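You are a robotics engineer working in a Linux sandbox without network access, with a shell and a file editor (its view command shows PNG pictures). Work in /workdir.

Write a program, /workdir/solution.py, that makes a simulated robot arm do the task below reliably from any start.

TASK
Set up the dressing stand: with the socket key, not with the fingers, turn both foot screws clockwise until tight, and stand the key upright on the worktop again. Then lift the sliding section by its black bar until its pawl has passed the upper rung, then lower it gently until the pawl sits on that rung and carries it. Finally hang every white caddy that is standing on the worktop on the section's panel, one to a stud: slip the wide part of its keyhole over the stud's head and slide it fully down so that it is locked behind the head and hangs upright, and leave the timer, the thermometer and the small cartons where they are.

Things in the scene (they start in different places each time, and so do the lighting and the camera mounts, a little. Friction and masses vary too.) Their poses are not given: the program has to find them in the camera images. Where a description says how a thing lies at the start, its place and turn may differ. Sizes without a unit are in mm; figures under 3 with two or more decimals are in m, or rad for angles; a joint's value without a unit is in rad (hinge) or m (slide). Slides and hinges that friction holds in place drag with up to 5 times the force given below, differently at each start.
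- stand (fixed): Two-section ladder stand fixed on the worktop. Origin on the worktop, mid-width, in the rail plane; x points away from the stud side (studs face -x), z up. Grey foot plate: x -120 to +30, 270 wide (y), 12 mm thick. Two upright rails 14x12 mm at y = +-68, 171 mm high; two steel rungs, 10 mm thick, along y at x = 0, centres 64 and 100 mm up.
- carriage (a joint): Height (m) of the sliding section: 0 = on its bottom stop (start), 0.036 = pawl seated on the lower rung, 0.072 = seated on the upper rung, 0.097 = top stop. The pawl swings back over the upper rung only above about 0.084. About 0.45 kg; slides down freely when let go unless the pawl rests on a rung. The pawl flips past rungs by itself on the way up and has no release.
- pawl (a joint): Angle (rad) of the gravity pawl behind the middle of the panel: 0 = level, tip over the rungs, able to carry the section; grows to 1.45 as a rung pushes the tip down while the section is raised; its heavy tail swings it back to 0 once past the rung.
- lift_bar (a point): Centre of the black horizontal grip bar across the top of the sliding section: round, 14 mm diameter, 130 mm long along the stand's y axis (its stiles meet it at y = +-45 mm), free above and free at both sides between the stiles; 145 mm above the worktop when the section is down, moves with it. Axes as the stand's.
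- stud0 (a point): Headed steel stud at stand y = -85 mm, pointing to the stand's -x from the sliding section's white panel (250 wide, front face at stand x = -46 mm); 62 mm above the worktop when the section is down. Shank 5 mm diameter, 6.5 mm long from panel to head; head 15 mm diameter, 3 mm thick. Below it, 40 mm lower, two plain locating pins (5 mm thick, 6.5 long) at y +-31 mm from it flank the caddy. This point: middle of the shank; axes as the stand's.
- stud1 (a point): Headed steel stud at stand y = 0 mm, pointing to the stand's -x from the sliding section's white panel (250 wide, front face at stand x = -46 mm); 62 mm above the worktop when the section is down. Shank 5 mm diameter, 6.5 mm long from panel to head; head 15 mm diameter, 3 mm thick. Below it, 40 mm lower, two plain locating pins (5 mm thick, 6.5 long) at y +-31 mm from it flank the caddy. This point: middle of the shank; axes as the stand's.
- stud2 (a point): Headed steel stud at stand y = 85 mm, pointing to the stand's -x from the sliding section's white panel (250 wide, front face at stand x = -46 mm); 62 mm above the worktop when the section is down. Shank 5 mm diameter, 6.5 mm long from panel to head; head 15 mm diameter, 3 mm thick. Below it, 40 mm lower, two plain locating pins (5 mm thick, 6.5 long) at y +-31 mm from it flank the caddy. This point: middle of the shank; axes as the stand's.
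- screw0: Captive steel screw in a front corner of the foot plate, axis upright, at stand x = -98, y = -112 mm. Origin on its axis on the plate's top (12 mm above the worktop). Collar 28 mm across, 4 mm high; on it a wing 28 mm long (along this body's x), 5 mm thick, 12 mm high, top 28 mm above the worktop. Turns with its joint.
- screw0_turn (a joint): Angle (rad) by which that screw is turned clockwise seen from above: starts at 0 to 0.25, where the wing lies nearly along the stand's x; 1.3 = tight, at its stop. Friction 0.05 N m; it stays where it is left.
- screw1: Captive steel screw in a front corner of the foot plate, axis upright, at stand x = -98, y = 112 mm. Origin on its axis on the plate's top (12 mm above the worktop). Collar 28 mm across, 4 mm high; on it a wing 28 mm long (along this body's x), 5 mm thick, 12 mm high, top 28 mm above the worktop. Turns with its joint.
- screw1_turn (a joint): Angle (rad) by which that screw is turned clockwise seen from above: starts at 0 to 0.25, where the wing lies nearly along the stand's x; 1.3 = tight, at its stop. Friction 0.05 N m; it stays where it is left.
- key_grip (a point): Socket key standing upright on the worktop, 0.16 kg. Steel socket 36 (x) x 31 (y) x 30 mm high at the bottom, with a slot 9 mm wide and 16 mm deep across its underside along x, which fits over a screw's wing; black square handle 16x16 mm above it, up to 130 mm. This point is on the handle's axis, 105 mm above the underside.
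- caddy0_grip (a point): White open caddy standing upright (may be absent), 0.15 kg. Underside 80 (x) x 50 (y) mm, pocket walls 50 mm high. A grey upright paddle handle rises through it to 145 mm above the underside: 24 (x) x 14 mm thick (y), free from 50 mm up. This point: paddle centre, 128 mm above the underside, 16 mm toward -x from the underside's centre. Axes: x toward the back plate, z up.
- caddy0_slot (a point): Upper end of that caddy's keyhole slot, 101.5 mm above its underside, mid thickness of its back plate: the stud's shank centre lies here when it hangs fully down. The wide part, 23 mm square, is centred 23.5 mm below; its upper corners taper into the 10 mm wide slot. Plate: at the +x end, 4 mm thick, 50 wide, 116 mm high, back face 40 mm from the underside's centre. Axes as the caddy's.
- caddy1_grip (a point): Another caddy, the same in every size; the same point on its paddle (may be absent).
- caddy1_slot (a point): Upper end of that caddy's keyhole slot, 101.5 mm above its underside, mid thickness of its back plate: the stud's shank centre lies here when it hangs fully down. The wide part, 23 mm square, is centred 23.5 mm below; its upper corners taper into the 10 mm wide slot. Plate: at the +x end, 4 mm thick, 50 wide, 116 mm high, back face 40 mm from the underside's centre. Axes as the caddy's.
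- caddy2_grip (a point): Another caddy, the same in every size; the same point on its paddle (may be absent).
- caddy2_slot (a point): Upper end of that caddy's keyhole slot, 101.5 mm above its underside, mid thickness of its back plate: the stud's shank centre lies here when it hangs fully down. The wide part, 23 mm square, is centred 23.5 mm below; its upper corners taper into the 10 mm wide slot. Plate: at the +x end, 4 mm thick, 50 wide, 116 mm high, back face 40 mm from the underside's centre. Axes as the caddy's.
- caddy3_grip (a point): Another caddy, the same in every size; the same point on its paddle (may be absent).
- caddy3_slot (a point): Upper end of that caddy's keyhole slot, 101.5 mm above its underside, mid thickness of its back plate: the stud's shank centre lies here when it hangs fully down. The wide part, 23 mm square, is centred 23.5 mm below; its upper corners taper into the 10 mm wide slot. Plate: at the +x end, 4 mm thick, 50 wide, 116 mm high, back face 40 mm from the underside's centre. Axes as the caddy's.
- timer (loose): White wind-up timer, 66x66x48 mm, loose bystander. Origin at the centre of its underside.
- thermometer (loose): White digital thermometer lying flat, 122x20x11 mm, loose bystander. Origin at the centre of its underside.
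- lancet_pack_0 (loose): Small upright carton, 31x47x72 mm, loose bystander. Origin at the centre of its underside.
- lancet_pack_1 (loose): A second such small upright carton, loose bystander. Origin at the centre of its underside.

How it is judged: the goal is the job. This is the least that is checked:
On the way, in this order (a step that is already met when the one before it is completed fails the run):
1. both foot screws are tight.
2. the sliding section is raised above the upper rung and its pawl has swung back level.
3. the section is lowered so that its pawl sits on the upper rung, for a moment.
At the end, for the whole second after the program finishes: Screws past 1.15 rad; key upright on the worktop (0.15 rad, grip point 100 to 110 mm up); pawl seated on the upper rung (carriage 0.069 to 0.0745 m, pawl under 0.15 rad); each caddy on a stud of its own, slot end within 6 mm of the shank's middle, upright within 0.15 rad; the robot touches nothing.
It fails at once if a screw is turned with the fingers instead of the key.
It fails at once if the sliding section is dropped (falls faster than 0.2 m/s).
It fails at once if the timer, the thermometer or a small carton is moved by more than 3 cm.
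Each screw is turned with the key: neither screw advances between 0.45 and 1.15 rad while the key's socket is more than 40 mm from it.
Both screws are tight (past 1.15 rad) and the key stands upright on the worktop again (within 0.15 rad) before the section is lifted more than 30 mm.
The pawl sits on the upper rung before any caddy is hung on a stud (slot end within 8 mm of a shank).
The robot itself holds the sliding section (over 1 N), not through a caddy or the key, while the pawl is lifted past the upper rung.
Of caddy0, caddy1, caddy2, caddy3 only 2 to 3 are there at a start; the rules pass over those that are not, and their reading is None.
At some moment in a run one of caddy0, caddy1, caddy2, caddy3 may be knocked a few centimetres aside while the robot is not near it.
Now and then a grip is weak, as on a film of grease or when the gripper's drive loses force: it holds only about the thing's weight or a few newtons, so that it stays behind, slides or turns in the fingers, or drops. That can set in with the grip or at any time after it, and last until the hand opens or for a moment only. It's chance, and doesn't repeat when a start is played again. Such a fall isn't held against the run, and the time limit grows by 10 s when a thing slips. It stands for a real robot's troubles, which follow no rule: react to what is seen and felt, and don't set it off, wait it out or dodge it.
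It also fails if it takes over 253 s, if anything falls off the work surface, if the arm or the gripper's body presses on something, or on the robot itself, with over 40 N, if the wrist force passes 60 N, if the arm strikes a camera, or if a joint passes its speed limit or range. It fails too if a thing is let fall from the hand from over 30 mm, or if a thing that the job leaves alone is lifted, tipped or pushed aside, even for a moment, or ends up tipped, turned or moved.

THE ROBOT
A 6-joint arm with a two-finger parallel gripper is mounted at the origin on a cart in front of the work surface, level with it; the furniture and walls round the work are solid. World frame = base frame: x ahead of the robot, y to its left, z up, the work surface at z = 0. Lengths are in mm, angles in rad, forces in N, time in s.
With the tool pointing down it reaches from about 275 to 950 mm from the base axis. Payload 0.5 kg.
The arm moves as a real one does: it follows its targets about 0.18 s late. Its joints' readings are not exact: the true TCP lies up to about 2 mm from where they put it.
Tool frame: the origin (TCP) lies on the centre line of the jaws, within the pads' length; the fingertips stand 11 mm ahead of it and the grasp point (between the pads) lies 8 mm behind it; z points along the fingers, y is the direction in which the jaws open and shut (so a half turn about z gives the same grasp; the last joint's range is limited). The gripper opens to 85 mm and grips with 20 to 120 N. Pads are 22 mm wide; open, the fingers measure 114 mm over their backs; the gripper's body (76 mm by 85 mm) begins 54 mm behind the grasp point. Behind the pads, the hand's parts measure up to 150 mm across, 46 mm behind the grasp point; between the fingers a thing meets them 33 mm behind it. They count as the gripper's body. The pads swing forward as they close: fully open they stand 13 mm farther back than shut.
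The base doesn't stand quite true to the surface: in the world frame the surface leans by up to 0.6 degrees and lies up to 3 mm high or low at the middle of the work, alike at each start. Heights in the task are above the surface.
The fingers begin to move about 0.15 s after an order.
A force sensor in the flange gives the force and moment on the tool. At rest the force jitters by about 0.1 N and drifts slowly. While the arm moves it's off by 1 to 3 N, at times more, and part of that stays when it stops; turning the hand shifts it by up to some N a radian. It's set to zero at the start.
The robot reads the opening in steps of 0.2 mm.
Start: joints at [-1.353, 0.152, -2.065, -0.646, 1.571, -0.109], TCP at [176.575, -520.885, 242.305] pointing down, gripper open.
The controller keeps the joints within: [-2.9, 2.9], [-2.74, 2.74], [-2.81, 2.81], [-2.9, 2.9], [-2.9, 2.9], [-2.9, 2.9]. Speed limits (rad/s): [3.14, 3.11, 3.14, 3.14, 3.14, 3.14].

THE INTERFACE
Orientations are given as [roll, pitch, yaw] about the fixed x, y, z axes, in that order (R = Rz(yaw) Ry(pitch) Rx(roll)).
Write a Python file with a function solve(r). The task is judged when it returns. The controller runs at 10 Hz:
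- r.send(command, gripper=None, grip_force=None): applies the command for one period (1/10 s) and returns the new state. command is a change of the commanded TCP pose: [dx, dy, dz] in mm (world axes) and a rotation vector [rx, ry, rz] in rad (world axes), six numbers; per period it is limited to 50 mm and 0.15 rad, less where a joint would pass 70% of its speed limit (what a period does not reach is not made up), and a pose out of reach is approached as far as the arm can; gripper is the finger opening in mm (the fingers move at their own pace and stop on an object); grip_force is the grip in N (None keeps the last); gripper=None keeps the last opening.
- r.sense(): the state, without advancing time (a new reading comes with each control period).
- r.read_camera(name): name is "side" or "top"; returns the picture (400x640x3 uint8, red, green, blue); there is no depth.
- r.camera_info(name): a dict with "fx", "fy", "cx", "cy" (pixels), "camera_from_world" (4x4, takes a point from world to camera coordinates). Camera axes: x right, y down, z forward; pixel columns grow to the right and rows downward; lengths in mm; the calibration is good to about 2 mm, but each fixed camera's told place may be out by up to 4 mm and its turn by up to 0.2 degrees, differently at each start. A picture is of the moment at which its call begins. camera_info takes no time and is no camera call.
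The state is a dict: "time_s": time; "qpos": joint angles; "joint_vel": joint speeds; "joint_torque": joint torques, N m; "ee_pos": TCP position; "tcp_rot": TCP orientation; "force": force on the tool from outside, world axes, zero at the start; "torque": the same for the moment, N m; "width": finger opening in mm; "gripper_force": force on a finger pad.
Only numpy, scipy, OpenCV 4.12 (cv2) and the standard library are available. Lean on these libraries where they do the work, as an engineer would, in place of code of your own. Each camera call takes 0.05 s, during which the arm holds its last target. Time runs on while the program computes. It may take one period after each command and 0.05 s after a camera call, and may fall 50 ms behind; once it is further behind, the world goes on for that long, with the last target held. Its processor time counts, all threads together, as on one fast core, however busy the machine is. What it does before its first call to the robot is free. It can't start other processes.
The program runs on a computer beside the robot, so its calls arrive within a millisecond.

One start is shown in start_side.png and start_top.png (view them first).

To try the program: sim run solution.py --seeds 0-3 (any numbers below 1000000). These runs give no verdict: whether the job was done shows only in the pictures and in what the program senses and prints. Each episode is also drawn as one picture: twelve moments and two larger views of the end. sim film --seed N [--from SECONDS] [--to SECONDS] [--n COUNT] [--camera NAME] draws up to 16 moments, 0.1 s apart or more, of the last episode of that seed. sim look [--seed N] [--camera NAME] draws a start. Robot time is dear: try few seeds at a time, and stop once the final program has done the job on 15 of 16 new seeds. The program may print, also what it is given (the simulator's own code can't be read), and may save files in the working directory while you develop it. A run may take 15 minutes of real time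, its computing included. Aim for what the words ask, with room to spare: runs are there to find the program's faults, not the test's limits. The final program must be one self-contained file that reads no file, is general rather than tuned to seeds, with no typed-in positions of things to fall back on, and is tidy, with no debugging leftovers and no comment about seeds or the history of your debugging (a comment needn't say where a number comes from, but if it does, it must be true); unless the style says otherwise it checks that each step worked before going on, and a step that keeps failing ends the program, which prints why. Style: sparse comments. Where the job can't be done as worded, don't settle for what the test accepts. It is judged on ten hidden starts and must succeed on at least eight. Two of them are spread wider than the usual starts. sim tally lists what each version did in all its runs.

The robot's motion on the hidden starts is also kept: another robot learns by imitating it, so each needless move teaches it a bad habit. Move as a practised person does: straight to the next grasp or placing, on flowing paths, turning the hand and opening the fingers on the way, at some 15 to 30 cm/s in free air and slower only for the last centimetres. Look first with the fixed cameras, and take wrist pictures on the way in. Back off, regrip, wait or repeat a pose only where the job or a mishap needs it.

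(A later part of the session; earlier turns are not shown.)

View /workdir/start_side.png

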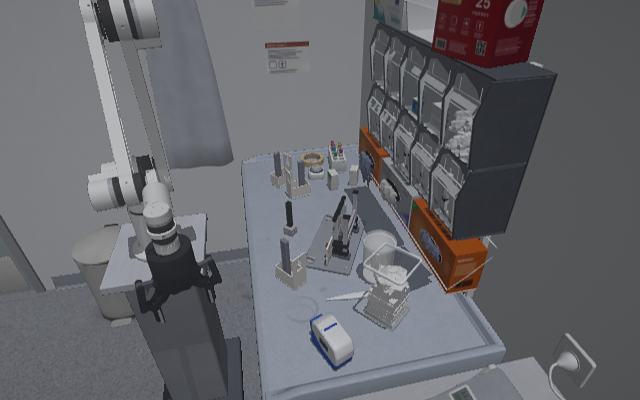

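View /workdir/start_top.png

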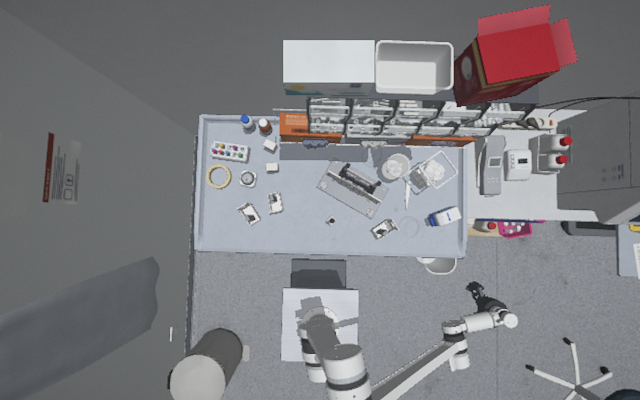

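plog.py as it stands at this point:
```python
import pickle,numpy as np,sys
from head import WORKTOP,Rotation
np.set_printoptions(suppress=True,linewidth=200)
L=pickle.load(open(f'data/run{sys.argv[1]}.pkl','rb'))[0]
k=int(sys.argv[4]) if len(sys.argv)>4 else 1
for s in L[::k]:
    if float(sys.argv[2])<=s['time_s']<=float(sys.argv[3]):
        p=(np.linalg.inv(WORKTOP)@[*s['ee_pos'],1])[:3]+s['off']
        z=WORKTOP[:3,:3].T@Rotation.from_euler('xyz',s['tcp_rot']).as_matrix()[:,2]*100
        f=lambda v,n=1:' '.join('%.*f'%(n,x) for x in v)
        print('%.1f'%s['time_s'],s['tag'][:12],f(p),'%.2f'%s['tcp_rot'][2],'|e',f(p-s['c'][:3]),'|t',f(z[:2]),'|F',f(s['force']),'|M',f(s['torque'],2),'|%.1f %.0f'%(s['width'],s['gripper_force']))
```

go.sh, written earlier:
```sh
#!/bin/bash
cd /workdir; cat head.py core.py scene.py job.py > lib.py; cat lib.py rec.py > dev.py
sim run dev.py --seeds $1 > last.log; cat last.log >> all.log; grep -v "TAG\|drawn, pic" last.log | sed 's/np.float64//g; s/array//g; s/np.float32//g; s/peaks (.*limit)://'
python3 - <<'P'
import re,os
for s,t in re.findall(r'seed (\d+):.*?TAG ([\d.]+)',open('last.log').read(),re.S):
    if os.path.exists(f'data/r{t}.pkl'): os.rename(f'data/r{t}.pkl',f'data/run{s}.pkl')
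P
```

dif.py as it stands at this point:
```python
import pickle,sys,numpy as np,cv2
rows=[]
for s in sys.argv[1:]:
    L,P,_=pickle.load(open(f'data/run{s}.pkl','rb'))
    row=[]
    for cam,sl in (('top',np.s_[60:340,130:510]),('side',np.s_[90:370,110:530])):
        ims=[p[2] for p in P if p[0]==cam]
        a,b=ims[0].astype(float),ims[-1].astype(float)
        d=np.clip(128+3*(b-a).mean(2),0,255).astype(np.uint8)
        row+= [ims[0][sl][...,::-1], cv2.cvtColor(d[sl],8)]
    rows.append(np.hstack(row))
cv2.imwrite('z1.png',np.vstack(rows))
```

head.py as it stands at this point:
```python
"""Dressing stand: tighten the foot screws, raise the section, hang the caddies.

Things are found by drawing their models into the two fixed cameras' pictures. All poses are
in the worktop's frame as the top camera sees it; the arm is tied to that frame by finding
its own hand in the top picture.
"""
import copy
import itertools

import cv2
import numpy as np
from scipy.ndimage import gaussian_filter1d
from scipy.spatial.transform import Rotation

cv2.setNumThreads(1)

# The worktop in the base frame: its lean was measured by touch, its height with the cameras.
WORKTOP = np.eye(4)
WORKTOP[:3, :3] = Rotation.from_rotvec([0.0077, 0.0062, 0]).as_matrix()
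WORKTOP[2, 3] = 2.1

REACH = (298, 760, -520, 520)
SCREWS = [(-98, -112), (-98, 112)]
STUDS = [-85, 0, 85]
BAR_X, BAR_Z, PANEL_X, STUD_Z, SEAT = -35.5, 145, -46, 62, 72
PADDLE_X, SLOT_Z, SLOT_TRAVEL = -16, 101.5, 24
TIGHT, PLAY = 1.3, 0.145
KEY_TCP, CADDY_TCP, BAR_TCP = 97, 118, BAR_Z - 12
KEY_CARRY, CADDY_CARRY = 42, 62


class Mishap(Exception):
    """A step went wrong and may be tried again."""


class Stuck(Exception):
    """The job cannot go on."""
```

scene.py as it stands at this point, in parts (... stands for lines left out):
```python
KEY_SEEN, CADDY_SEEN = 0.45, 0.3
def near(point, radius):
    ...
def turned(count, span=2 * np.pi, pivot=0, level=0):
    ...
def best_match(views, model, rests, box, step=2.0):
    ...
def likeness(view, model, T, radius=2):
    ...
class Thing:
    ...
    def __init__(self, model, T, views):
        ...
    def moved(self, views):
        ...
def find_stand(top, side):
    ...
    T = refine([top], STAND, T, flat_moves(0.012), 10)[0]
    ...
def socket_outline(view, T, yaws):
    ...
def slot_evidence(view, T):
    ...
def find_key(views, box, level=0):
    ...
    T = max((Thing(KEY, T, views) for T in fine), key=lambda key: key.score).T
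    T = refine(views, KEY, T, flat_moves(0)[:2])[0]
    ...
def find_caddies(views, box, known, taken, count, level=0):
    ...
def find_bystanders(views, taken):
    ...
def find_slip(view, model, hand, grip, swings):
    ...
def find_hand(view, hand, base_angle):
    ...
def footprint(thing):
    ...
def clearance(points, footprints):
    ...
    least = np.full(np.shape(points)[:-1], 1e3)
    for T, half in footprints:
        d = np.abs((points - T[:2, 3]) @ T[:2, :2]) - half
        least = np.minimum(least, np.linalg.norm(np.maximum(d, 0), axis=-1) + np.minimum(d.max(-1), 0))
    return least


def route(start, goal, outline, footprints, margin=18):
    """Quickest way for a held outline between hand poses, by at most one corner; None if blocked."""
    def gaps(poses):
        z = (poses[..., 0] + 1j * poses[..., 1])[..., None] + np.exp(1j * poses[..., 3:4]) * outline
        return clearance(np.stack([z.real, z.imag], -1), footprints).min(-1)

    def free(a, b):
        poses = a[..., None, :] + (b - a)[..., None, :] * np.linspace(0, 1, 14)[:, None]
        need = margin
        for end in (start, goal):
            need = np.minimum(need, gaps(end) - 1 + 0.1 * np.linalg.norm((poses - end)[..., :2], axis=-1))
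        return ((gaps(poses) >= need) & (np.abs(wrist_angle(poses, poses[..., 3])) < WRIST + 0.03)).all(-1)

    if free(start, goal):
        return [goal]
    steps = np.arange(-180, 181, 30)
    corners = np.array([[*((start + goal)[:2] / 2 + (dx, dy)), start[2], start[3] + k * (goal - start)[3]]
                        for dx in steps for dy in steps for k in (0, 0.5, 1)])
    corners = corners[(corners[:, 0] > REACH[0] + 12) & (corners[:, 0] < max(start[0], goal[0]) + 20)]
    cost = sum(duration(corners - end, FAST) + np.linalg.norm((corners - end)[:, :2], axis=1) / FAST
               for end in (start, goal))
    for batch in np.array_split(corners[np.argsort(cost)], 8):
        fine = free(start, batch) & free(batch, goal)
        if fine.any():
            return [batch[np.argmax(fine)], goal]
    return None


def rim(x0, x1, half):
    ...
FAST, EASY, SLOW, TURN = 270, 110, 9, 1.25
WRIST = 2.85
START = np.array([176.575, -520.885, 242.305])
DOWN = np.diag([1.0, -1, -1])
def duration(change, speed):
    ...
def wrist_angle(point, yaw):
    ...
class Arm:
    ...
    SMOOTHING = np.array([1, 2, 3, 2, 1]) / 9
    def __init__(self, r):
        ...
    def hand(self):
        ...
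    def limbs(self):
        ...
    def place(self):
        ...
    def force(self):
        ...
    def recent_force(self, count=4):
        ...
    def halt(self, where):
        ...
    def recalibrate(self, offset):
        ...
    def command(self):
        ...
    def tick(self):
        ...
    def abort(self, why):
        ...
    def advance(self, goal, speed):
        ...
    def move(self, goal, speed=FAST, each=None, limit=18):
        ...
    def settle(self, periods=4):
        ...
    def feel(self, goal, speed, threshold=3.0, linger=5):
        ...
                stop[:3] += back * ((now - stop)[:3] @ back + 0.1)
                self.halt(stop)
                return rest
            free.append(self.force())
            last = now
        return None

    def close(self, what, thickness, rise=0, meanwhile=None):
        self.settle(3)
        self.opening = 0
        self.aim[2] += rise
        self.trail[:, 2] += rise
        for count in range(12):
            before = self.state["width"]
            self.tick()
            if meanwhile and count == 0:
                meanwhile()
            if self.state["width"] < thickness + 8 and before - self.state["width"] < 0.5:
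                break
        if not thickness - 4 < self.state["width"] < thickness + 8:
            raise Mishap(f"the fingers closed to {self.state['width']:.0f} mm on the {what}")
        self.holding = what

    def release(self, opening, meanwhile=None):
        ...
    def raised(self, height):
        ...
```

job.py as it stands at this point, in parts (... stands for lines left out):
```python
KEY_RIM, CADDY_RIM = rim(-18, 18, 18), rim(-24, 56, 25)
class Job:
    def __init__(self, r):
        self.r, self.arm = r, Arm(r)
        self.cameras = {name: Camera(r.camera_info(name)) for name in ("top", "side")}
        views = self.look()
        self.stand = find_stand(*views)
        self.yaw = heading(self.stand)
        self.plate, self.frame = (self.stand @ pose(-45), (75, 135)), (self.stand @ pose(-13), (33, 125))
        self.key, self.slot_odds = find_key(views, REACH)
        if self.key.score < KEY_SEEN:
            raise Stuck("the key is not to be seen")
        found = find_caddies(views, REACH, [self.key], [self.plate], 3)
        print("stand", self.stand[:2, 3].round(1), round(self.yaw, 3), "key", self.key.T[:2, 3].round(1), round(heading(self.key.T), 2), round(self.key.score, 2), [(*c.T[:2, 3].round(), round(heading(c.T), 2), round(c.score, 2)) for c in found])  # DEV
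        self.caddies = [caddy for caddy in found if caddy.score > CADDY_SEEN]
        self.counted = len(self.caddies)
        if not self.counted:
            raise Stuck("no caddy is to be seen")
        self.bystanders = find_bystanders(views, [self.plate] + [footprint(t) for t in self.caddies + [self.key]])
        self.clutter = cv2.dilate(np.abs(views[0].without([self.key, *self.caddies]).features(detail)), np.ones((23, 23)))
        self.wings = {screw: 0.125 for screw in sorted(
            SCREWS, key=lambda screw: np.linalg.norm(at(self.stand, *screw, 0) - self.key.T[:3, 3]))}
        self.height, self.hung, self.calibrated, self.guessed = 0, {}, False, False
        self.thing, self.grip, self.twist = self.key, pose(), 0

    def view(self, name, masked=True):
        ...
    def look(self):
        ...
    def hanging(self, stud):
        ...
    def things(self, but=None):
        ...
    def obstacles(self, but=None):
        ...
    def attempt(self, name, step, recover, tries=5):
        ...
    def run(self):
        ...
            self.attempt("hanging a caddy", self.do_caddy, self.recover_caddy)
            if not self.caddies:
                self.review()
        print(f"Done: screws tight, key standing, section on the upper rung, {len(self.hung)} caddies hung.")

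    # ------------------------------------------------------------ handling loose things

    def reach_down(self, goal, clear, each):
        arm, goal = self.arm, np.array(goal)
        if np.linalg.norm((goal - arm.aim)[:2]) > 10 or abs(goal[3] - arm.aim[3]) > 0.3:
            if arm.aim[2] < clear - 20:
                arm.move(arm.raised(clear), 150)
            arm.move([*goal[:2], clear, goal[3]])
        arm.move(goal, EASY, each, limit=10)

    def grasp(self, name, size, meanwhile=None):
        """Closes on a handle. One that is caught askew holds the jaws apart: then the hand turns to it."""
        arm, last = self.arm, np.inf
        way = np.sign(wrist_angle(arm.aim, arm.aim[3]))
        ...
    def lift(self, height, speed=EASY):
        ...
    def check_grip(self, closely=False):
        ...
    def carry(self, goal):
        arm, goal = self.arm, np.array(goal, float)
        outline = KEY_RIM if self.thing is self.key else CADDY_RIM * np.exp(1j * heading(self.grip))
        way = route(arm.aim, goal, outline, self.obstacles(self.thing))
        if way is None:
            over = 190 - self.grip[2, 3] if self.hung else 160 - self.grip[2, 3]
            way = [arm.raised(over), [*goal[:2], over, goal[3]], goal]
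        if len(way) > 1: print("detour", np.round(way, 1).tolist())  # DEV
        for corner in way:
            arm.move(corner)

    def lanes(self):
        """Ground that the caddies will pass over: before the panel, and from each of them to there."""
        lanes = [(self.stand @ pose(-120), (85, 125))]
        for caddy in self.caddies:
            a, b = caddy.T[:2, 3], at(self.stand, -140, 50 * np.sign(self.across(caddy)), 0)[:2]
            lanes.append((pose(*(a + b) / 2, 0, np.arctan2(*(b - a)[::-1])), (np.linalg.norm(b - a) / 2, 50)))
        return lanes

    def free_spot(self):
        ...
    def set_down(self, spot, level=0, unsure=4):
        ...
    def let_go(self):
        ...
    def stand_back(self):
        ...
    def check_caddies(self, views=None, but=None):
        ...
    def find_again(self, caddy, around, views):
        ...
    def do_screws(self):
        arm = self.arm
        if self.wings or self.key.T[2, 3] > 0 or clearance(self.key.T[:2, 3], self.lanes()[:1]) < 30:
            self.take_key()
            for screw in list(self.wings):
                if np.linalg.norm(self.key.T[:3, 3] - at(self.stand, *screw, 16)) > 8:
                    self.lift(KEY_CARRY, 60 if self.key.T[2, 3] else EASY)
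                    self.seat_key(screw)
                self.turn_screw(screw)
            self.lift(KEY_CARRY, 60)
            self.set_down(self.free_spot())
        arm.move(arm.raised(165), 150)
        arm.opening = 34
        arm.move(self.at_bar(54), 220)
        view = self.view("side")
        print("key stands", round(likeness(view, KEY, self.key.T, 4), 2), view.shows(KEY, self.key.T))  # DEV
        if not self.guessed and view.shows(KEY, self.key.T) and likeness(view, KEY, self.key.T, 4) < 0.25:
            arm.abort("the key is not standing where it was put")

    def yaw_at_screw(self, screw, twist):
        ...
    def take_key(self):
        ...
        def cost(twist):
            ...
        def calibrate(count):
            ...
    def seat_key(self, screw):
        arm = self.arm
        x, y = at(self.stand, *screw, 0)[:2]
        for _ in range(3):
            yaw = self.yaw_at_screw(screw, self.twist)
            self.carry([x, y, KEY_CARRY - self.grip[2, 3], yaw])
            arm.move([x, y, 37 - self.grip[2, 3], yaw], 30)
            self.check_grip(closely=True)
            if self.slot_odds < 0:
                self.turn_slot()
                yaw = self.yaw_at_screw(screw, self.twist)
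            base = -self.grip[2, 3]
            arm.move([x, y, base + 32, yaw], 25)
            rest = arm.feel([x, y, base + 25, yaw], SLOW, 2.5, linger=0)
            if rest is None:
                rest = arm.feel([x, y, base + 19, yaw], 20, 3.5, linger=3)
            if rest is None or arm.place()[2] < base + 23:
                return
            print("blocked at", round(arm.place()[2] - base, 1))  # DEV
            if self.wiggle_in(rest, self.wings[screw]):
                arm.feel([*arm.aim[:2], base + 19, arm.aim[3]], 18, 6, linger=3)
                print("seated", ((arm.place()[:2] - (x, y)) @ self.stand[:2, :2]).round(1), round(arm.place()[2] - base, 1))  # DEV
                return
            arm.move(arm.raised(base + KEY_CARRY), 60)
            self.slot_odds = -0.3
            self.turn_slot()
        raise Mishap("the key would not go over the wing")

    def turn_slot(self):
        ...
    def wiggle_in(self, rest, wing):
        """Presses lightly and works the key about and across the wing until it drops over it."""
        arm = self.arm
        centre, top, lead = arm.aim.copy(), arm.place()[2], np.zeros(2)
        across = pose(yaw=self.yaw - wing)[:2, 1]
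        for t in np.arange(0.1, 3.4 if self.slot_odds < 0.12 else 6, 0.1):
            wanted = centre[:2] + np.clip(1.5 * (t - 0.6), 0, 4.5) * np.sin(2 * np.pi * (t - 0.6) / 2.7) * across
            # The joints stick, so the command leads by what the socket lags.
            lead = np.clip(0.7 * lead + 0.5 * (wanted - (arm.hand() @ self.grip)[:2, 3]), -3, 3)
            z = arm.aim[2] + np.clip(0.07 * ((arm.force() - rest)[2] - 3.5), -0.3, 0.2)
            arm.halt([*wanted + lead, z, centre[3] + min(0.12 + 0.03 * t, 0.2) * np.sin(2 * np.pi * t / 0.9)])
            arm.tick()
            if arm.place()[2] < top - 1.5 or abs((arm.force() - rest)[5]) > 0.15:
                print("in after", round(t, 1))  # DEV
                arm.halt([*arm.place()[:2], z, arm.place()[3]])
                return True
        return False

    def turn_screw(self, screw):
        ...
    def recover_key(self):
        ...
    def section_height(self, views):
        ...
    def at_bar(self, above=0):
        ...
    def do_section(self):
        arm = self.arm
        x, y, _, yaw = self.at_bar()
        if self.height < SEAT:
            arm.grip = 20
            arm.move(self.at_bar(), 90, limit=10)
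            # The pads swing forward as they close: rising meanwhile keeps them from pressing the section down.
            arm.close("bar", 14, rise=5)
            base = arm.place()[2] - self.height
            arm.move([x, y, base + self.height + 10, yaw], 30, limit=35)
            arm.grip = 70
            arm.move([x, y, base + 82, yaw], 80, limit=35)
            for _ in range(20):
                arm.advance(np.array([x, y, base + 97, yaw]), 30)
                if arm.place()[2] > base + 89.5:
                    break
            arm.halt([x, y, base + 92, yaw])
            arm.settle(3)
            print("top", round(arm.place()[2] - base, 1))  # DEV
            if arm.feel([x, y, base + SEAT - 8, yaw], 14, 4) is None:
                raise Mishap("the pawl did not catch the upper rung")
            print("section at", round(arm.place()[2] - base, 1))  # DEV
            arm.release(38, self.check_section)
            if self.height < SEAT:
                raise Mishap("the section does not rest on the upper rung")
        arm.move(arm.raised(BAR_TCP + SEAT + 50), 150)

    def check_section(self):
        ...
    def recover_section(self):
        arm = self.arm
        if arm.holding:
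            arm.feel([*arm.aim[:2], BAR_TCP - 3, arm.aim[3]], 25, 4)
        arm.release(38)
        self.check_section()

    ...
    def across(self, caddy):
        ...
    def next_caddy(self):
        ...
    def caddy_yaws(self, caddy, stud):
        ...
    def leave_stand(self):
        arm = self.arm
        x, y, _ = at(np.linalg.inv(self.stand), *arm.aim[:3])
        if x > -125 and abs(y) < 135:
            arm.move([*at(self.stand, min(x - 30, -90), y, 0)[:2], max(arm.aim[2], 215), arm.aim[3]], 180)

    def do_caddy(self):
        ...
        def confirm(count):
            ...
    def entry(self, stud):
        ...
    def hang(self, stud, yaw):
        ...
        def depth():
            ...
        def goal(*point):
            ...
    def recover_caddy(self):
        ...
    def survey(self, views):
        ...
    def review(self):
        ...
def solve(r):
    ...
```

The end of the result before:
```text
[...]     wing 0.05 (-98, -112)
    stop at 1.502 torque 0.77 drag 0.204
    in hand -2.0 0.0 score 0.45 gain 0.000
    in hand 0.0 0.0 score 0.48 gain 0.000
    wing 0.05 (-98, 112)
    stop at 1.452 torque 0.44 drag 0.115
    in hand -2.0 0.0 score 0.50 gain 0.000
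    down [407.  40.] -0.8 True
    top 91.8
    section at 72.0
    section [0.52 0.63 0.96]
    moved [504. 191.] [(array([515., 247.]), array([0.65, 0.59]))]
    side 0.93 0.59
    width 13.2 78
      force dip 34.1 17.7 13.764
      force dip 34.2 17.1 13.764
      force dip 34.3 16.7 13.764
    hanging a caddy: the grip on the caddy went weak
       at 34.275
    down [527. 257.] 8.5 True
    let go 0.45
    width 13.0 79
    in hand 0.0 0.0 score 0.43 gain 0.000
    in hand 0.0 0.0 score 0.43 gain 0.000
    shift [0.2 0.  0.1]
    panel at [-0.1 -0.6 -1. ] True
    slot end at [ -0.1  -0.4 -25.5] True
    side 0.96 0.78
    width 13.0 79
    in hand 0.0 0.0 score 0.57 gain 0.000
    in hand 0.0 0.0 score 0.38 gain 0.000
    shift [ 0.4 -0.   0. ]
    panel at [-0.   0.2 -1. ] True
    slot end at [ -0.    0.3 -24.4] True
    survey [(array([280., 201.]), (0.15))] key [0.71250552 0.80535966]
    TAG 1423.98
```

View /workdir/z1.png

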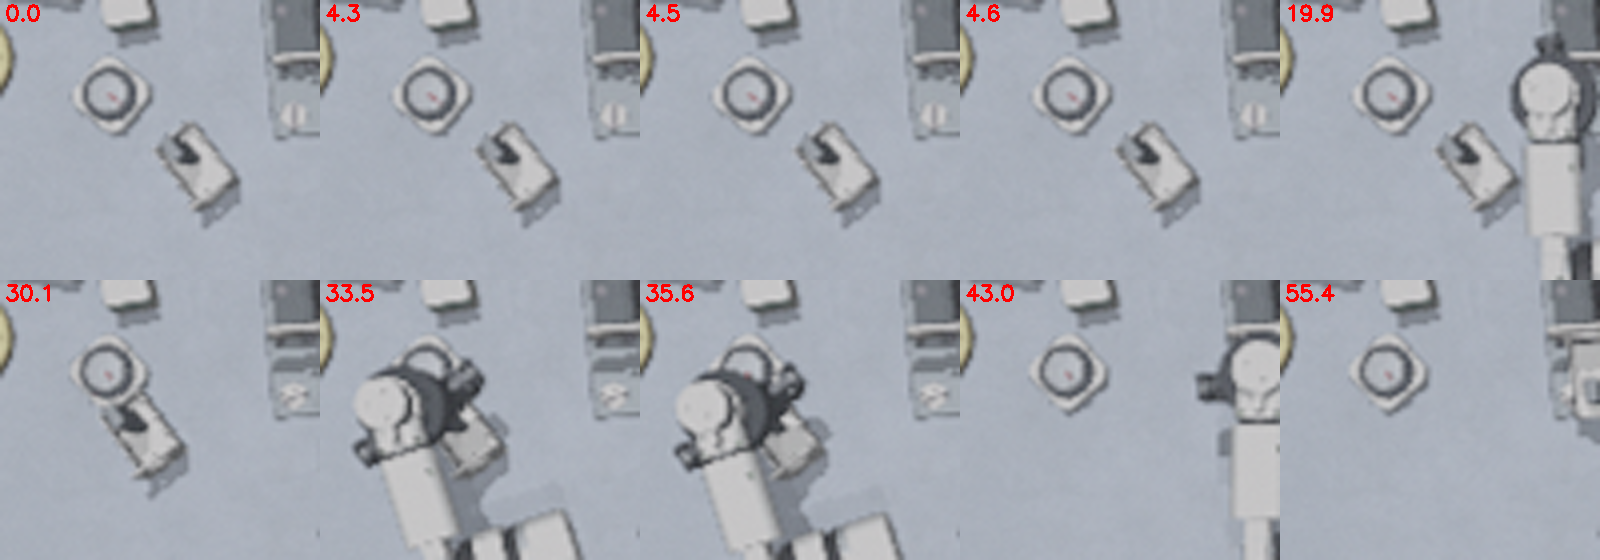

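```bash
cd /workdir; python3 - <<'E'
import pickle,numpy as np
for s in range(12,18):
    L=pickle.load(open(f'data/run{s}.pkl','rb'))[0]
    d={}
    for l in L:
        f=np.linalg.norm(l['force']); k=l['tag'][:30]
        if f>d.get(k,(0,))[0]: d[k]=(round(f),round(l['time_s'],1))
    print(s,sorted([(v,k) for k,v in d.items() if v[0]>13],reverse=True))
E
sed -n 1039,1086p all.log | cut -c1-200| sed 's/np.float64//g'
```

```text
12 [((39, 54.4), 'release<let_go<recover_caddy'), ((36, 54.3), 'move<leave_stand<do_caddy'), ((36, 54.2), 'settle<let_go<recover_caddy'), ((30, 53.7), 'move<reach_down<do_caddy'), ((30, 41.4), 'release<do_caddy'), ((26, 41.3), 'feel<hang<do_caddy'), ((20, 30.1), 'release<do_section'), ((20, 25.8), 'close<do_section'), ((19, 54.5), 'settle<release<let_go<recover_'), ((15, 22.7), 'release<set_down<do_screws'), ((14, 30.0), 'feel<do_section'), ((14, 27.2), 'do_section')]
13 [((55, 26.5), 'close<do_section'), ((24, 48.7), 'release<do_caddy'), ((19, 48.6), 'feel<hang<do_caddy'), ((19, 31.0), 'release<do_section'), ((19, 7.6), 'release<set_down<let_go<recove'), ((16, 27.0), 'move<do_section'), ((15, 30.9), 'feel<do_section'), ((15, 23.6), 'release<set_down<do_screws')]
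14 [((52, 33.8), 'close<do_section'), ((20, 48.0), 'release<do_caddy'), ((19, 38.2), 'release<do_section'), ((15, 34.1), 'move<do_section'), ((14, 47.9), 'feel<hang<do_caddy'), ((14, 38.1), 'feel<do_section')]
15 [((59, 38.0), 'close<do_section'), ((28, 42.6), 'release<do_section'), ((25, 61.5), 'release<do_caddy'), ((25, 42.5), 'feel<do_section'), ((18, 38.3), 'move<do_section'), ((17, 61.4), 'feel<hang<do_caddy'), ((15, 35.0), 'release<set_down<do_screws')]
16 [((27, 25.4), 'close<do_section'), ((22, 39.5), 'release<do_caddy'), ((19, 26.8), 'do_section'), ((18, 39.4), 'feel<hang<do_caddy'), ((18, 26.4), 'move<do_section'), ((17, 27.7), 'settle<do_section'), ((14, 22.3), 'release<set_down<do_screws')]
17 [((28, 24.8), 'close<do_section'), ((22, 26.2), 'do_section'), ((21, 52.5), 'release<do_caddy'), ((19, 26.1), 'move<do_section'), ((18, 27.1), 'settle<do_section'), ((17, 52.4), 'feel<hang<do_caddy'), ((14, 27.3), 'feel<do_section')]
seed 15: ran (65.42 s, 3.32 s of it while the program computed)
  peaks (forces smoothed over 0.04 s; joint_speed as a share of its limit): {'wrist_N': 36.46, 'joint_speed': 0.51}
  printed:
    stand [631.2  21.1] 0.369 key [457.7 -76.5] 2.34 0.7 [((481.0), (275.0), (-1.28), (0.71)), ((443.0), (-216.0), (-0.33), np.flo
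    hand [[-0.8, -0.7], [-0.2, 0.8], [0.2, 1.5]]
    width 15.1 78
    in hand -1.0 0.0 score 0.41 gain 0.000
    slot 0.073
    in hand 0.0 0.0 score 0.44 gain 0.000
    slot 0.046
    blocked at 27.9
    slot turned
    in hand 0.0 0.0 score 0.44 gain 0.000
    slot 0.41
    wing 0.05 (-98, -112)
    stop at 1.478 torque 0.75 drag 0.235
    in hand 0.0 0.0 score 0.41 gain 0.000
    in hand -2.0 0.0 score 0.43 gain 0.000
    blocked at 28.1
    in after 5.6
    seated [-0.9 -4.6] 20.5
    wing 0.15 (-98, 112)
    stop at 1.483 torque 0.6 drag 0.192
    moved [ 443. -216.] [(array([ 508., -252.]), array([0.63, 0.72]))]
    in hand 0.0 0.0 score 0.43 gain 0.000
    down [384. 119.] 0.2 True
    key stands 0.78 True
    top 91.4
    section at 72.0
    section [0.57 0.68 0.96]
    side 0.89 0.72
    width 13.0 80
    in hand 3.0 0.0 score 0.49 gain 0.000
    in hand 0.0 0.0 score 0.34 gain 0.000
    shift [-0.   0.  -0.1]
    panel at [-1.4  0.2 -0.8] True
    slot end at [ -1.5   0.  -24.3] True
    side 0.94 0.69
    width 13.0 78
    in hand 5.0 0.0 score 0.40 gain 0.002
    in hand 0.0 -0.05 score 0.42 gain 0.030
    shift [ 3.2 -0.   1.6]
    panel at [-2.3 -0.  -0.4] True
    slot end at [ -2.1  -0.1 -25. ] True
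    survey [(array([279., 226.]), (0.13))]
    final {-85: array([0.47, 0.37]), 85: array([0.32, 0.48])} [ nan 0.71]
    Done: screws tight, key standing, section on the upper rung, 2 caddies hung.
    TAG 1388.29
```

```bash
cd /workdir; python3 plog.py 15 36.8 39.0; echo; python3 plog.py 13 25.7 27.3; echo;  python3 plog.py 14 33.2 34.4; echo; python3 plog.py 16 24.8 26
```

```text
36.9 move<do_sect 549.9 36.0 184.3 1.65 |e -26.6 16.5 0.5 |t 0.3 -0.0 |F -1.9 -3.1 -0.7 |M 0.05 -0.07 0.09 |34.0 0
37.0 move<do_sect 563.4 28.9 185.2 1.74 |e -26.1 16.1 3.1 |t 0.2 0.0 |F -2.6 -2.7 0.0 |M 0.07 -0.03 0.09 |34.0 0
37.1 move<do_sect 577.6 21.9 185.3 1.83 |e -18.3 12.4 8.5 |t 0.4 -0.0 |F -1.7 -1.3 0.5 |M 0.05 -0.06 0.09 |34.0 0
37.2 move<do_sect 587.8 16.7 182.1 1.89 |e -10.3 8.3 13.1 |t 0.3 0.0 |F -1.5 -2.4 -0.4 |M 0.05 -0.08 0.09 |34.0 0
37.3 move<do_sect 592.5 13.9 175.5 1.92 |e -5.6 5.5 15.5 |t -0.0 0.0 |F -1.8 -3.0 1.2 |M 0.06 -0.05 0.09 |34.0 0
37.4 move<do_sect 595.3 12.0 167.6 1.94 |e -2.8 3.7 16.6 |t 0.1 0.0 |F -1.0 -2.4 0.7 |M 0.07 -0.02 0.09 |34.0 0
37.5 settle<close 597.8 10.5 159.2 1.94 |e -0.3 2.2 16.2 |t 0.2 -0.0 |F -0.5 -2.3 0.5 |M 0.07 -0.02 0.08 |34.0 0
37.6 settle<close 599.9 9.4 151.3 1.94 |e 1.8 1.0 14.3 |t 0.5 -0.0 |F -0.8 -3.1 1.1 |M 0.08 -0.04 0.09 |34.0 0
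37.7 settle<close 599.5 8.8 143.2 1.94 |e 1.3 0.5 9.2 |t 0.2 -0.0 |F -0.8 -2.3 0.1 |M 0.07 -0.02 0.10 |34.0 0
37.8 close<do_sec 598.4 8.6 137.4 1.94 |e 0.3 0.2 -0.6 |t -0.0 0.0 |F -0.9 -2.7 -0.1 |M 0.07 -0.01 0.08 |34.0 0
37.9 close<do_sec 598.1 8.4 136.3 1.94 |e -0.1 0.1 -1.7 |t -0.2 0.0 |F -0.9 -3.4 0.7 |M 0.07 -0.01 0.10 |28.1 0
38.0 close<do_sec 597.1 7.7 135.9 1.94 |e -1.1 -0.6 -2.1 |t -0.4 -0.3 |F -43.8 -4.1 39.4 |M -0.03 7.66 0.07 |14.1 20
38.1 close<do_sec 596.4 7.6 136.1 1.94 |e -1.7 -0.7 -1.9 |t -0.5 -0.3 |F -13.7 -3.5 10.1 |M -0.06 2.38 0.09 |13.4 20
38.2 close<do_sec 596.4 7.6 136.1 1.94 |e -1.7 -0.7 -1.9 |t -0.5 -0.3 |F -13.7 -3.5 10.1 |M -0.05 2.38 0.09 |13.4 20
38.3 move<do_sect 596.4 7.6 136.1 1.94 |e -1.7 -0.7 -2.2 |t -0.5 -0.3 |F -13.8 -3.4 10.2 |M -0.05 2.38 0.10 |13.4 20
38.4 move<do_sect 596.4 7.6 136.1 1.94 |e -1.7 -0.7 -3.1 |t -0.5 -0.3 |F -13.9 -3.6 10.0 |M -0.06 2.38 0.09 |13.4 20
38.5 move<do_sect 596.4 7.6 136.1 1.94 |e -1.7 -0.7 -4.9 |t -0.5 -0.3 |F -12.9 -3.3 10.4 |M -0.06 2.24 0.09 |13.4 20
38.6 move<do_sect 596.2 7.6 136.3 1.94 |e -1.9 -0.7 -7.6 |t -0.6 -0.3 |F 1.8 -4.3 -4.1 |M -0.25 -0.37 0.09 |11.9 71
38.7 move<do_sect 596.2 7.6 137.7 1.94 |e -1.9 -0.7 -10.7 |t -0.6 -0.2 |F 6.2 -4.3 -4.7 |M -0.31 -1.09 0.10 |11.9 71
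38.8 move<do_sect 596.2 7.6 141.5 1.94 |e -1.9 -0.7 -13.2 |t -0.6 -0.2 |F 6.1 -4.9 -4.8 |M -0.28 -1.04 0.09 |11.9 71
38.9 move<do_sect 596.2 7.6 146.5 1.94 |e -1.9 -0.7 -15.5 |t -0.6 -0.2 |F 6.2 -5.0 -5.1 |M -0.29 -1.06 0.10 |11.9 71

25.7 move<do_sect 633.4 48.1 182.7 -1.57 |e -10.6 -5.5 13.7 |t 0.5 -0.1 |F 1.0 0.5 0.5 |M 0.00 -0.04 -0.01 |34.0 0
25.8 move<do_sect 639.0 50.0 175.1 -1.57 |e -5.0 -3.6 15.1 |t -0.1 -0.1 |F 1.1 -0.1 1.5 |M 0.01 -0.02 -0.01 |34.0 0
25.9 move<do_sect 641.6 51.5 166.1 -1.57 |e -2.4 -2.1 15.1 |t -0.1 -0.1 |F -0.3 0.7 -0.3 |M 0.00 0.01 -0.01 |34.0 0
26.0 settle<close 643.9 52.5 158.1 -1.57 |e -0.1 -1.1 15.1 |t 0.1 -0.1 |F 0.4 0.7 -0.2 |M -0.00 0.00 -0.01 |34.0 0
26.1 settle<close 645.9 53.0 150.9 -1.57 |e 1.9 -0.5 13.9 |t 0.4 -0.0 |F -0.2 0.2 0.1 |M -0.00 -0.02 -0.01 |34.0 0
26.2 settle<close 645.5 53.3 143.2 -1.57 |e 1.5 -0.3 9.2 |t 0.3 -0.0 |F 0.6 0.3 0.7 |M 0.01 -0.00 -0.02 |34.0 0
26.3 close<do_sec 644.4 53.5 137.4 -1.57 |e 0.4 -0.1 -0.6 |t -0.0 -0.0 |F 0.8 0.7 0.4 |M 0.01 -0.00 -0.01 |34.0 0
26.4 close<do_sec 644.0 53.5 136.3 -1.57 |e -0.0 -0.1 -1.7 |t -0.1 -0.0 |F 0.5 0.9 0.3 |M 0.01 -0.01 -0.02 |28.1 0
26.5 close<do_sec 643.1 53.6 135.9 -1.57 |e -0.9 0.0 -2.1 |t -0.4 -0.0 |F -41.6 -1.1 36.0 |M -0.28 7.51 0.11 |14.1 21
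26.6 close<do_sec 642.5 53.6 136.1 -1.57 |e -1.5 0.0 -1.9 |t -0.4 -0.0 |F -12.4 -2.1 10.0 |M -0.39 2.42 0.07 |13.4 19
26.7 close<do_sec 642.5 53.6 136.1 -1.57 |e -1.5 0.0 -1.9 |t -0.4 -0.0 |F -12.0 -1.8 10.0 |M -0.37 2.42 0.08 |13.4 19
26.8 move<do_sect 642.5 53.6 136.1 -1.57 |e -1.5 0.0 -2.2 |t -0.4 -0.0 |F -12.4 -1.8 9.9 |M -0.37 2.42 0.08 |13.4 19
26.9 move<do_sect 642.5 53.6 136.1 -1.57 |e -1.5 0.0 -3.1 |t -0.4 -0.0 |F -12.5 -1.8 10.2 |M -0.37 2.43 0.08 |13.4 19
27.0 move<do_sect 642.5 53.6 136.1 -1.57 |e -1.5 0.0 -4.9 |t -0.4 -0.0 |F -12.3 -1.8 10.2 |M -0.37 2.42 0.08 |13.4 19
27.1 move<do_sect 642.4 53.6 136.4 -1.57 |e -1.6 0.0 -7.6 |t -0.5 -0.0 |F 0.5 -1.3 -1.1 |M -0.35 0.19 0.09 |11.9 72
27.2 move<do_sect 642.3 53.6 137.3 -1.57 |e -1.7 0.0 -11.1 |t -0.5 -0.0 |F 9.6 -1.3 -5.6 |M -0.35 -1.37 0.07 |11.9 71

33.2 move<do_sect 638.8 45.6 168.8 1.69 |e -2.0 4.1 17.8 |t 0.2 0.0 |F 0.6 1.0 -0.2 |M -0.03 0.00 -0.02 |34.0 0
33.3 settle<close 641.2 44.0 160.2 1.69 |e 0.4 2.5 17.2 |t 0.4 0.0 |F 0.6 0.7 0.4 |M -0.01 0.01 -0.02 |34.0 0
33.4 settle<close 642.7 42.8 151.6 1.69 |e 1.9 1.3 14.6 |t 0.5 0.0 |F 0.1 0.2 -0.1 |M -0.02 -0.01 -0.01 |34.0 0
33.5 settle<close 641.8 42.2 143.0 1.69 |e 1.0 0.7 9.0 |t 0.2 0.0 |F 0.1 1.7 -0.2 |M -0.02 0.00 -0.01 |34.0 0
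33.6 close<do_sec 641.0 41.9 137.3 1.69 |e 0.2 0.4 -0.7 |t -0.1 0.0 |F 0.2 1.0 -0.6 |M -0.02 0.01 -0.00 |34.0 0
33.7 close<do_sec 640.7 41.7 136.3 1.69 |e -0.1 0.2 -1.7 |t -0.1 0.0 |F 0.4 0.8 0.2 |M -0.02 0.01 -0.01 |28.1 0
33.8 close<do_sec 640.0 41.4 135.9 1.69 |e -0.8 -0.1 -2.1 |t -0.4 -0.1 |F -40.9 -0.8 31.8 |M -0.08 7.25 0.04 |13.4 20
33.9 close<do_sec 639.7 41.4 136.1 1.69 |e -1.1 -0.1 -1.9 |t -0.4 -0.1 |F -11.8 0.7 9.5 |M 0.03 2.23 0.00 |13.4 21
34.0 move<do_sect 639.7 41.4 136.1 1.69 |e -1.1 -0.1 -2.2 |t -0.4 -0.1 |F -11.6 0.9 9.6 |M 0.03 2.23 0.01 |13.4 21
34.1 move<do_sect 639.7 41.4 136.1 1.69 |e -1.1 -0.1 -3.1 |t -0.4 -0.1 |F -11.7 1.0 9.7 |M 0.02 2.22 0.01 |13.4 21
34.2 move<do_sect 639.7 41.4 136.1 1.69 |e -1.1 -0.1 -4.9 |t -0.4 -0.1 |F -11.5 1.0 9.5 |M 0.03 2.20 0.01 |13.4 21
34.3 move<do_sect 639.5 41.4 136.4 1.69 |e -1.3 -0.1 -7.6 |t -0.5 -0.1 |F 2.9 1.3 -4.0 |M 0.01 -0.30 -0.01 |11.9 72
34.4 move<do_sect 639.4 41.4 137.8 1.69 |e -1.4 -0.1 -10.7 |t -0.4 -0.1 |F 11.3 0.1 -5.9 |M -0.04 -1.54 -0.02 |11.9 72

24.9 settle<close 637.8 -27.9 158.1 -1.73 |e -0.1 0.0 15.1 |t 0.1 -0.0 |F -1.9 -0.6 0.6 |M 0.00 0.07 0.03 |34.0 0
25.0 settle<close 639.8 -28.2 150.9 -1.73 |e 1.9 -0.2 13.9 |t 0.4 -0.1 |F -0.8 -0.1 0.4 |M 0.00 0.04 0.03 |34.0 0
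25.1 settle<close 639.3 -28.1 143.1 -1.73 |e 1.4 -0.2 9.1 |t 0.2 -0.0 |F -0.7 0.6 0.1 |M -0.00 0.04 0.02 |34.0 0
25.2 close<do_sec 638.3 -28.0 137.3 -1.73 |e 0.4 -0.1 -0.7 |t -0.0 0.0 |F -1.2 0.3 0.1 |M 0.01 0.06 0.03 |34.0 0
25.3 close<do_sec 637.9 -28.0 136.2 -1.73 |e -0.0 -0.0 -1.8 |t -0.1 0.0 |F -1.2 -0.0 0.4 |M -0.00 0.06 0.02 |28.1 0
25.4 close<do_sec 638.8 -28.1 136.9 -1.73 |e 0.9 -0.2 -1.1 |t 0.2 -0.0 |F 26.0 -3.3 -7.9 |M -0.56 -4.71 0.02 |13.4 15
25.5 close<do_sec 639.0 -28.1 137.1 -1.73 |e 1.1 -0.2 -0.9 |t 0.3 -0.0 |F 7.2 -1.6 -5.1 |M -0.30 -1.35 0.05 |13.2 24
25.6 move<do_sect 639.0 -28.1 137.1 -1.73 |e 1.1 -0.2 -1.3 |t 0.3 -0.0 |F 7.9 -1.8 -5.7 |M -0.32 -1.44 0.04 |13.2 24
25.7 move<do_sect 639.0 -28.1 137.1 -1.73 |e 1.1 -0.2 -2.3 |t 0.3 -0.0 |F 8.0 -1.7 -5.6 |M -0.32 -1.45 0.05 |13.2 24
25.8 move<do_sect 639.0 -28.1 137.1 -1.73 |e 1.1 -0.2 -4.3 |t 0.3 -0.0 |F 9.9 -1.9 -5.1 |M -0.36 -1.85 0.05 |13.2 24
25.9 move<do_sect 638.9 -28.1 137.4 -1.73 |e 1.0 -0.2 -7.2 |t 0.3 -0.0 |F 15.5 -2.3 -6.3 |M -0.46 -2.75 0.05 |11.9 75
26.0 move<do_sect 638.9 -28.1 139.6 -1.73 |e 1.0 -0.2 -9.7 |t 0.2 -0.0 |F 15.5 -2.9 -6.3 |M -0.51 -2.72 0.04 |11.9 75
```

```bash
cd /workdir; python3 - <<'E'
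def sub(f,a,b):
    s=open(f).read(); assert s.count(a)==1,(f,a,s.count(a)); open(f,'w').write(s.replace(a,b))
sub('head.py','BAR_Z - 12','BAR_Z - 9')
sub('scene.py','''    def close(self, what, thickness, rise=0, meanwhile=None):
        self.settle(3)
        self.opening = 0
        self.aim[2] += rise
        self.trail[:, 2] += rise
''','''    def close(self, what, thickness, steps=None, meanwhile=None):
        for self.opening in steps or [self.opening] * 3:
            self.tick()
        self.opening = 0
''')
sub('job.py','''            # The pads swing forward as they close: rising meanwhile keeps them from pressing the section down.
            arm.close("bar", 14, rise=5)
''','''            # The bar cannot give way to the finger that meets it first, so the fingers close in small steps.
            arm.close("bar", 14, steps=(30, 26, 23, 20.5, 18.5, 17, 15.5, 14, 12))
''')
sub('job.py','arm.move(self.at_bar(54), 220)','arm.move(self.at_bar(51), 220)')
sub('job.py','BAR_TCP - 3, arm.aim[3]], 25, 4)','BAR_TCP - 6, arm.aim[3]], 25, 4)')
sub('job.py','arm.move(arm.raised(BAR_TCP + SEAT + 50), 150)','arm.move(arm.raised(self.over_bar()), 150)')
sub('job.py','''            if arm.aim[2] < clear - 20:
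                arm.move(arm.raised(clear), 150)
            arm.move([*goal[:2], clear, goal[3]])
''','''            if arm.aim[2] < clear - 20:
                arm.move(arm.raised(clear), 150)
            line = np.linspace(arm.aim, [*goal[:2], clear, goal[3]], 25)
            by_bar = line[clearance(line[:, :2], [self.bar]) < 65]
            if len(by_bar) and by_bar[:, 2].min() < self.over_bar():
                arm.move(arm.raised(self.over_bar()), 180)
                arm.move([*by_bar[-1, :2], self.over_bar(), by_bar[-1, 3]])
            arm.move(line[-1])
''')
sub('job.py','''    def reach_down(self''','''    def over_bar(self):
        return BAR_Z + self.height + 33

    def reach_down(self''')
sub('job.py','''        self.key, self.slot_odds = find_key(views, REACH)
''','''        self.bar = self.stand @ pose(BAR_X), (7, 65)
        self.key, self.slot_odds = find_key(views, REACH)
''')
sub('job.py','''        if x > -125 and abs(y) < 135:
''','''        if x > -125 and abs(y) < 135 and arm.aim[2] < self.over_bar() - 1:
''')
sub('job.py','''            a, b = caddy.T[:2, 3], at(self.stand, -140, 50 * np.sign(self.across(caddy)), 0)[:2]
''','''            x, y = (np.linalg.inv(self.stand) @ caddy.T)[:2, 3]
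            a, b = caddy.T[:2, 3], at(self.stand, -140, np.sign(y) * (50 if x < -80 else 140), 0)[:2]
''')
sub('job.py','''        way = route(arm.aim, goal, outline, self.obstacles(self.thing))
''','''        obstacles = self.obstacles(self.thing)
        way = route(arm.aim, goal, outline, obstacles, 18) or route(arm.aim, goal, outline, obstacles, 11)
''')
sub('scene.py','footprints, margin=18)','footprints, margin)')
sub('job.py','''            self.slot_odds = -0.3
''','''            if self.slot_odds >= 1:
                break
            self.slot_odds = -0.3
''')
sub('job.py','''3.4 if self.slot_odds < 0.12 else 6, 0.1):
            wanted = centre[:2] + np.clip(1.5 * (t - 0.6), 0, 4.5) * np.sin(2 * np.pi * (t - 0.6) / 2.7) * across
''','''3.4 if self.slot_odds < 0.12 else 6 if self.slot_odds < 1 else 9, 0.1):
            sweep = np.clip(1.5 * (t - 0.6), 0, max(4.5, 0.9 * t))
            wanted = centre[:2] + sweep * np.sin(2 * np.pi * (t - 0.6) / 2.7) * across
''')
E
cat > pk.py <<'E'
import pickle,numpy as np,sys
for s in sys.argv[1:]:
    L=pickle.load(open(f'data/run{s}.pkl','rb'))[0]
    d={}
    for l in L:
        f=np.linalg.norm(l['force']); k=l['tag'][:30]
        if f>d.get(k,(0,))[0]: d[k]=(round(f),round(l['time_s'],1))
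    print(s,sorted([(v,k) for k,v in d.items() if v[0]>15],reverse=True))
E
./go.sh 12,15 | cut -c1-200; python3 pk.py 12 15
```

```text
seed 12: ran (50.86 s, 2.86 s of it while the program computed)
   {'wrist_N': 21.35, 'joint_speed': 0.48}
    stand [593.4  35.8] -0.57 key [448.2 130.7] 0.56 0.88 [((377.0), (243.0), (1.54), (0.74)), ((409.0), (386.0), (-2.68), (0.66)), ((469.0), (-178.0), (-0.35), (0.65))]
    blocked at 27.9
    in after 1.4
    seated [0.9 1.3] 21.1
    stop at 1.509 torque 0.82 drag 0.141
    stop at 1.452 torque 0.46 drag 0.153
    moved [409. 386.] [(([484., 396.]), ([0.83,  nan]))]
    down [367. 127.] 0.3 True
    key stands 0.66 True
    in hand 35.0 0.0 score 0.39 gain 0.104
    hanging a caddy: the caddy has shifted in the fingers
       at 34.8583
    down [376. 227.] -7.7 False
    let go 0.39
    in hand 35.0 0.0 score 0.39 gain 0.099
    hanging a caddy: the caddy has shifted in the fingers
       at 38.6083
    down [376. 227.] -7.7 False
    let go 0.4
    in hand 35.0 0.0 score 0.41 gain 0.094
    hanging a caddy: the caddy has shifted in the fingers
       at 42.3583
    down [376. 227.] -7.7 False
    let go 0.39
    width 12.5 78
    in hand 35.0 0.0 score 0.44 gain 0.152
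    hanging a caddy: the caddy has shifted in the fingers
       at 46.1083
    down [376. 227.] -7.7 False
    let go 0.38
    width 12.6 77
      force dip 49.4 41.8 13.206
      force dip 49.5 20.3 13.578
      force dip 49.6 19.4 13.578
    hanging a caddy: the grip on the caddy went weak
       at 49.5583
    Stopped: hanging a caddy failed 5 times
seed 15: stopped at 42.33 s: the force at the wrist passed 60 N (42.33 s, 3.02 s of it while the program computed)
   {'wrist_N': 60.77, 'joint_speed': 0.38}
    stand [631.2  21.1] 0.369 key [457.7 -76.5] 2.34 0.7 [((481.0), (275.0), (-1.28), (0.71)), ((443.0), (-216.0), (-0.33), (0.69)), ((280.0), (156.0), (-1.7), (0.14))]
    blocked at 27.9
    slot turned
    stop at 1.478 torque 0.75 drag 0.232
    blocked at 28.1
    in after 5.5
    seated [-2.  -4.5] 20.4
    stop at 1.496 torque 0.82 drag 0.192
    moved [ 443. -216.] [(([ 508., -253.]), ([0.67, 0.72]))]
    down [361.  13.] 0.1 True
    key stands 0.77 True
    raising the section: the hand met something on its way
       at 39.625
    raising the section: the hand met something on its way
       at 41.725
2 run
12 [((22, 31.1), 'release<do_section'), ((18, 31.0), 'feel<do_section'), ((17, 26.8), 'move<do_section'), ((16, 26.7), 'close<do_section'), ((16, 23.3), 'release<set_down<do_screws')]
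15 [((59, 42.2), 'feel<recover_section'), ((57, 41.7), 'move<do_section'), ((57, 41.6), 'close<do_section'), ((32, 40.1), 'release<recover_section'), ((25, 35.6), 'release<set_down<do_screws'), ((17, 35.5), 'feel<set_down<do_screws')]
```

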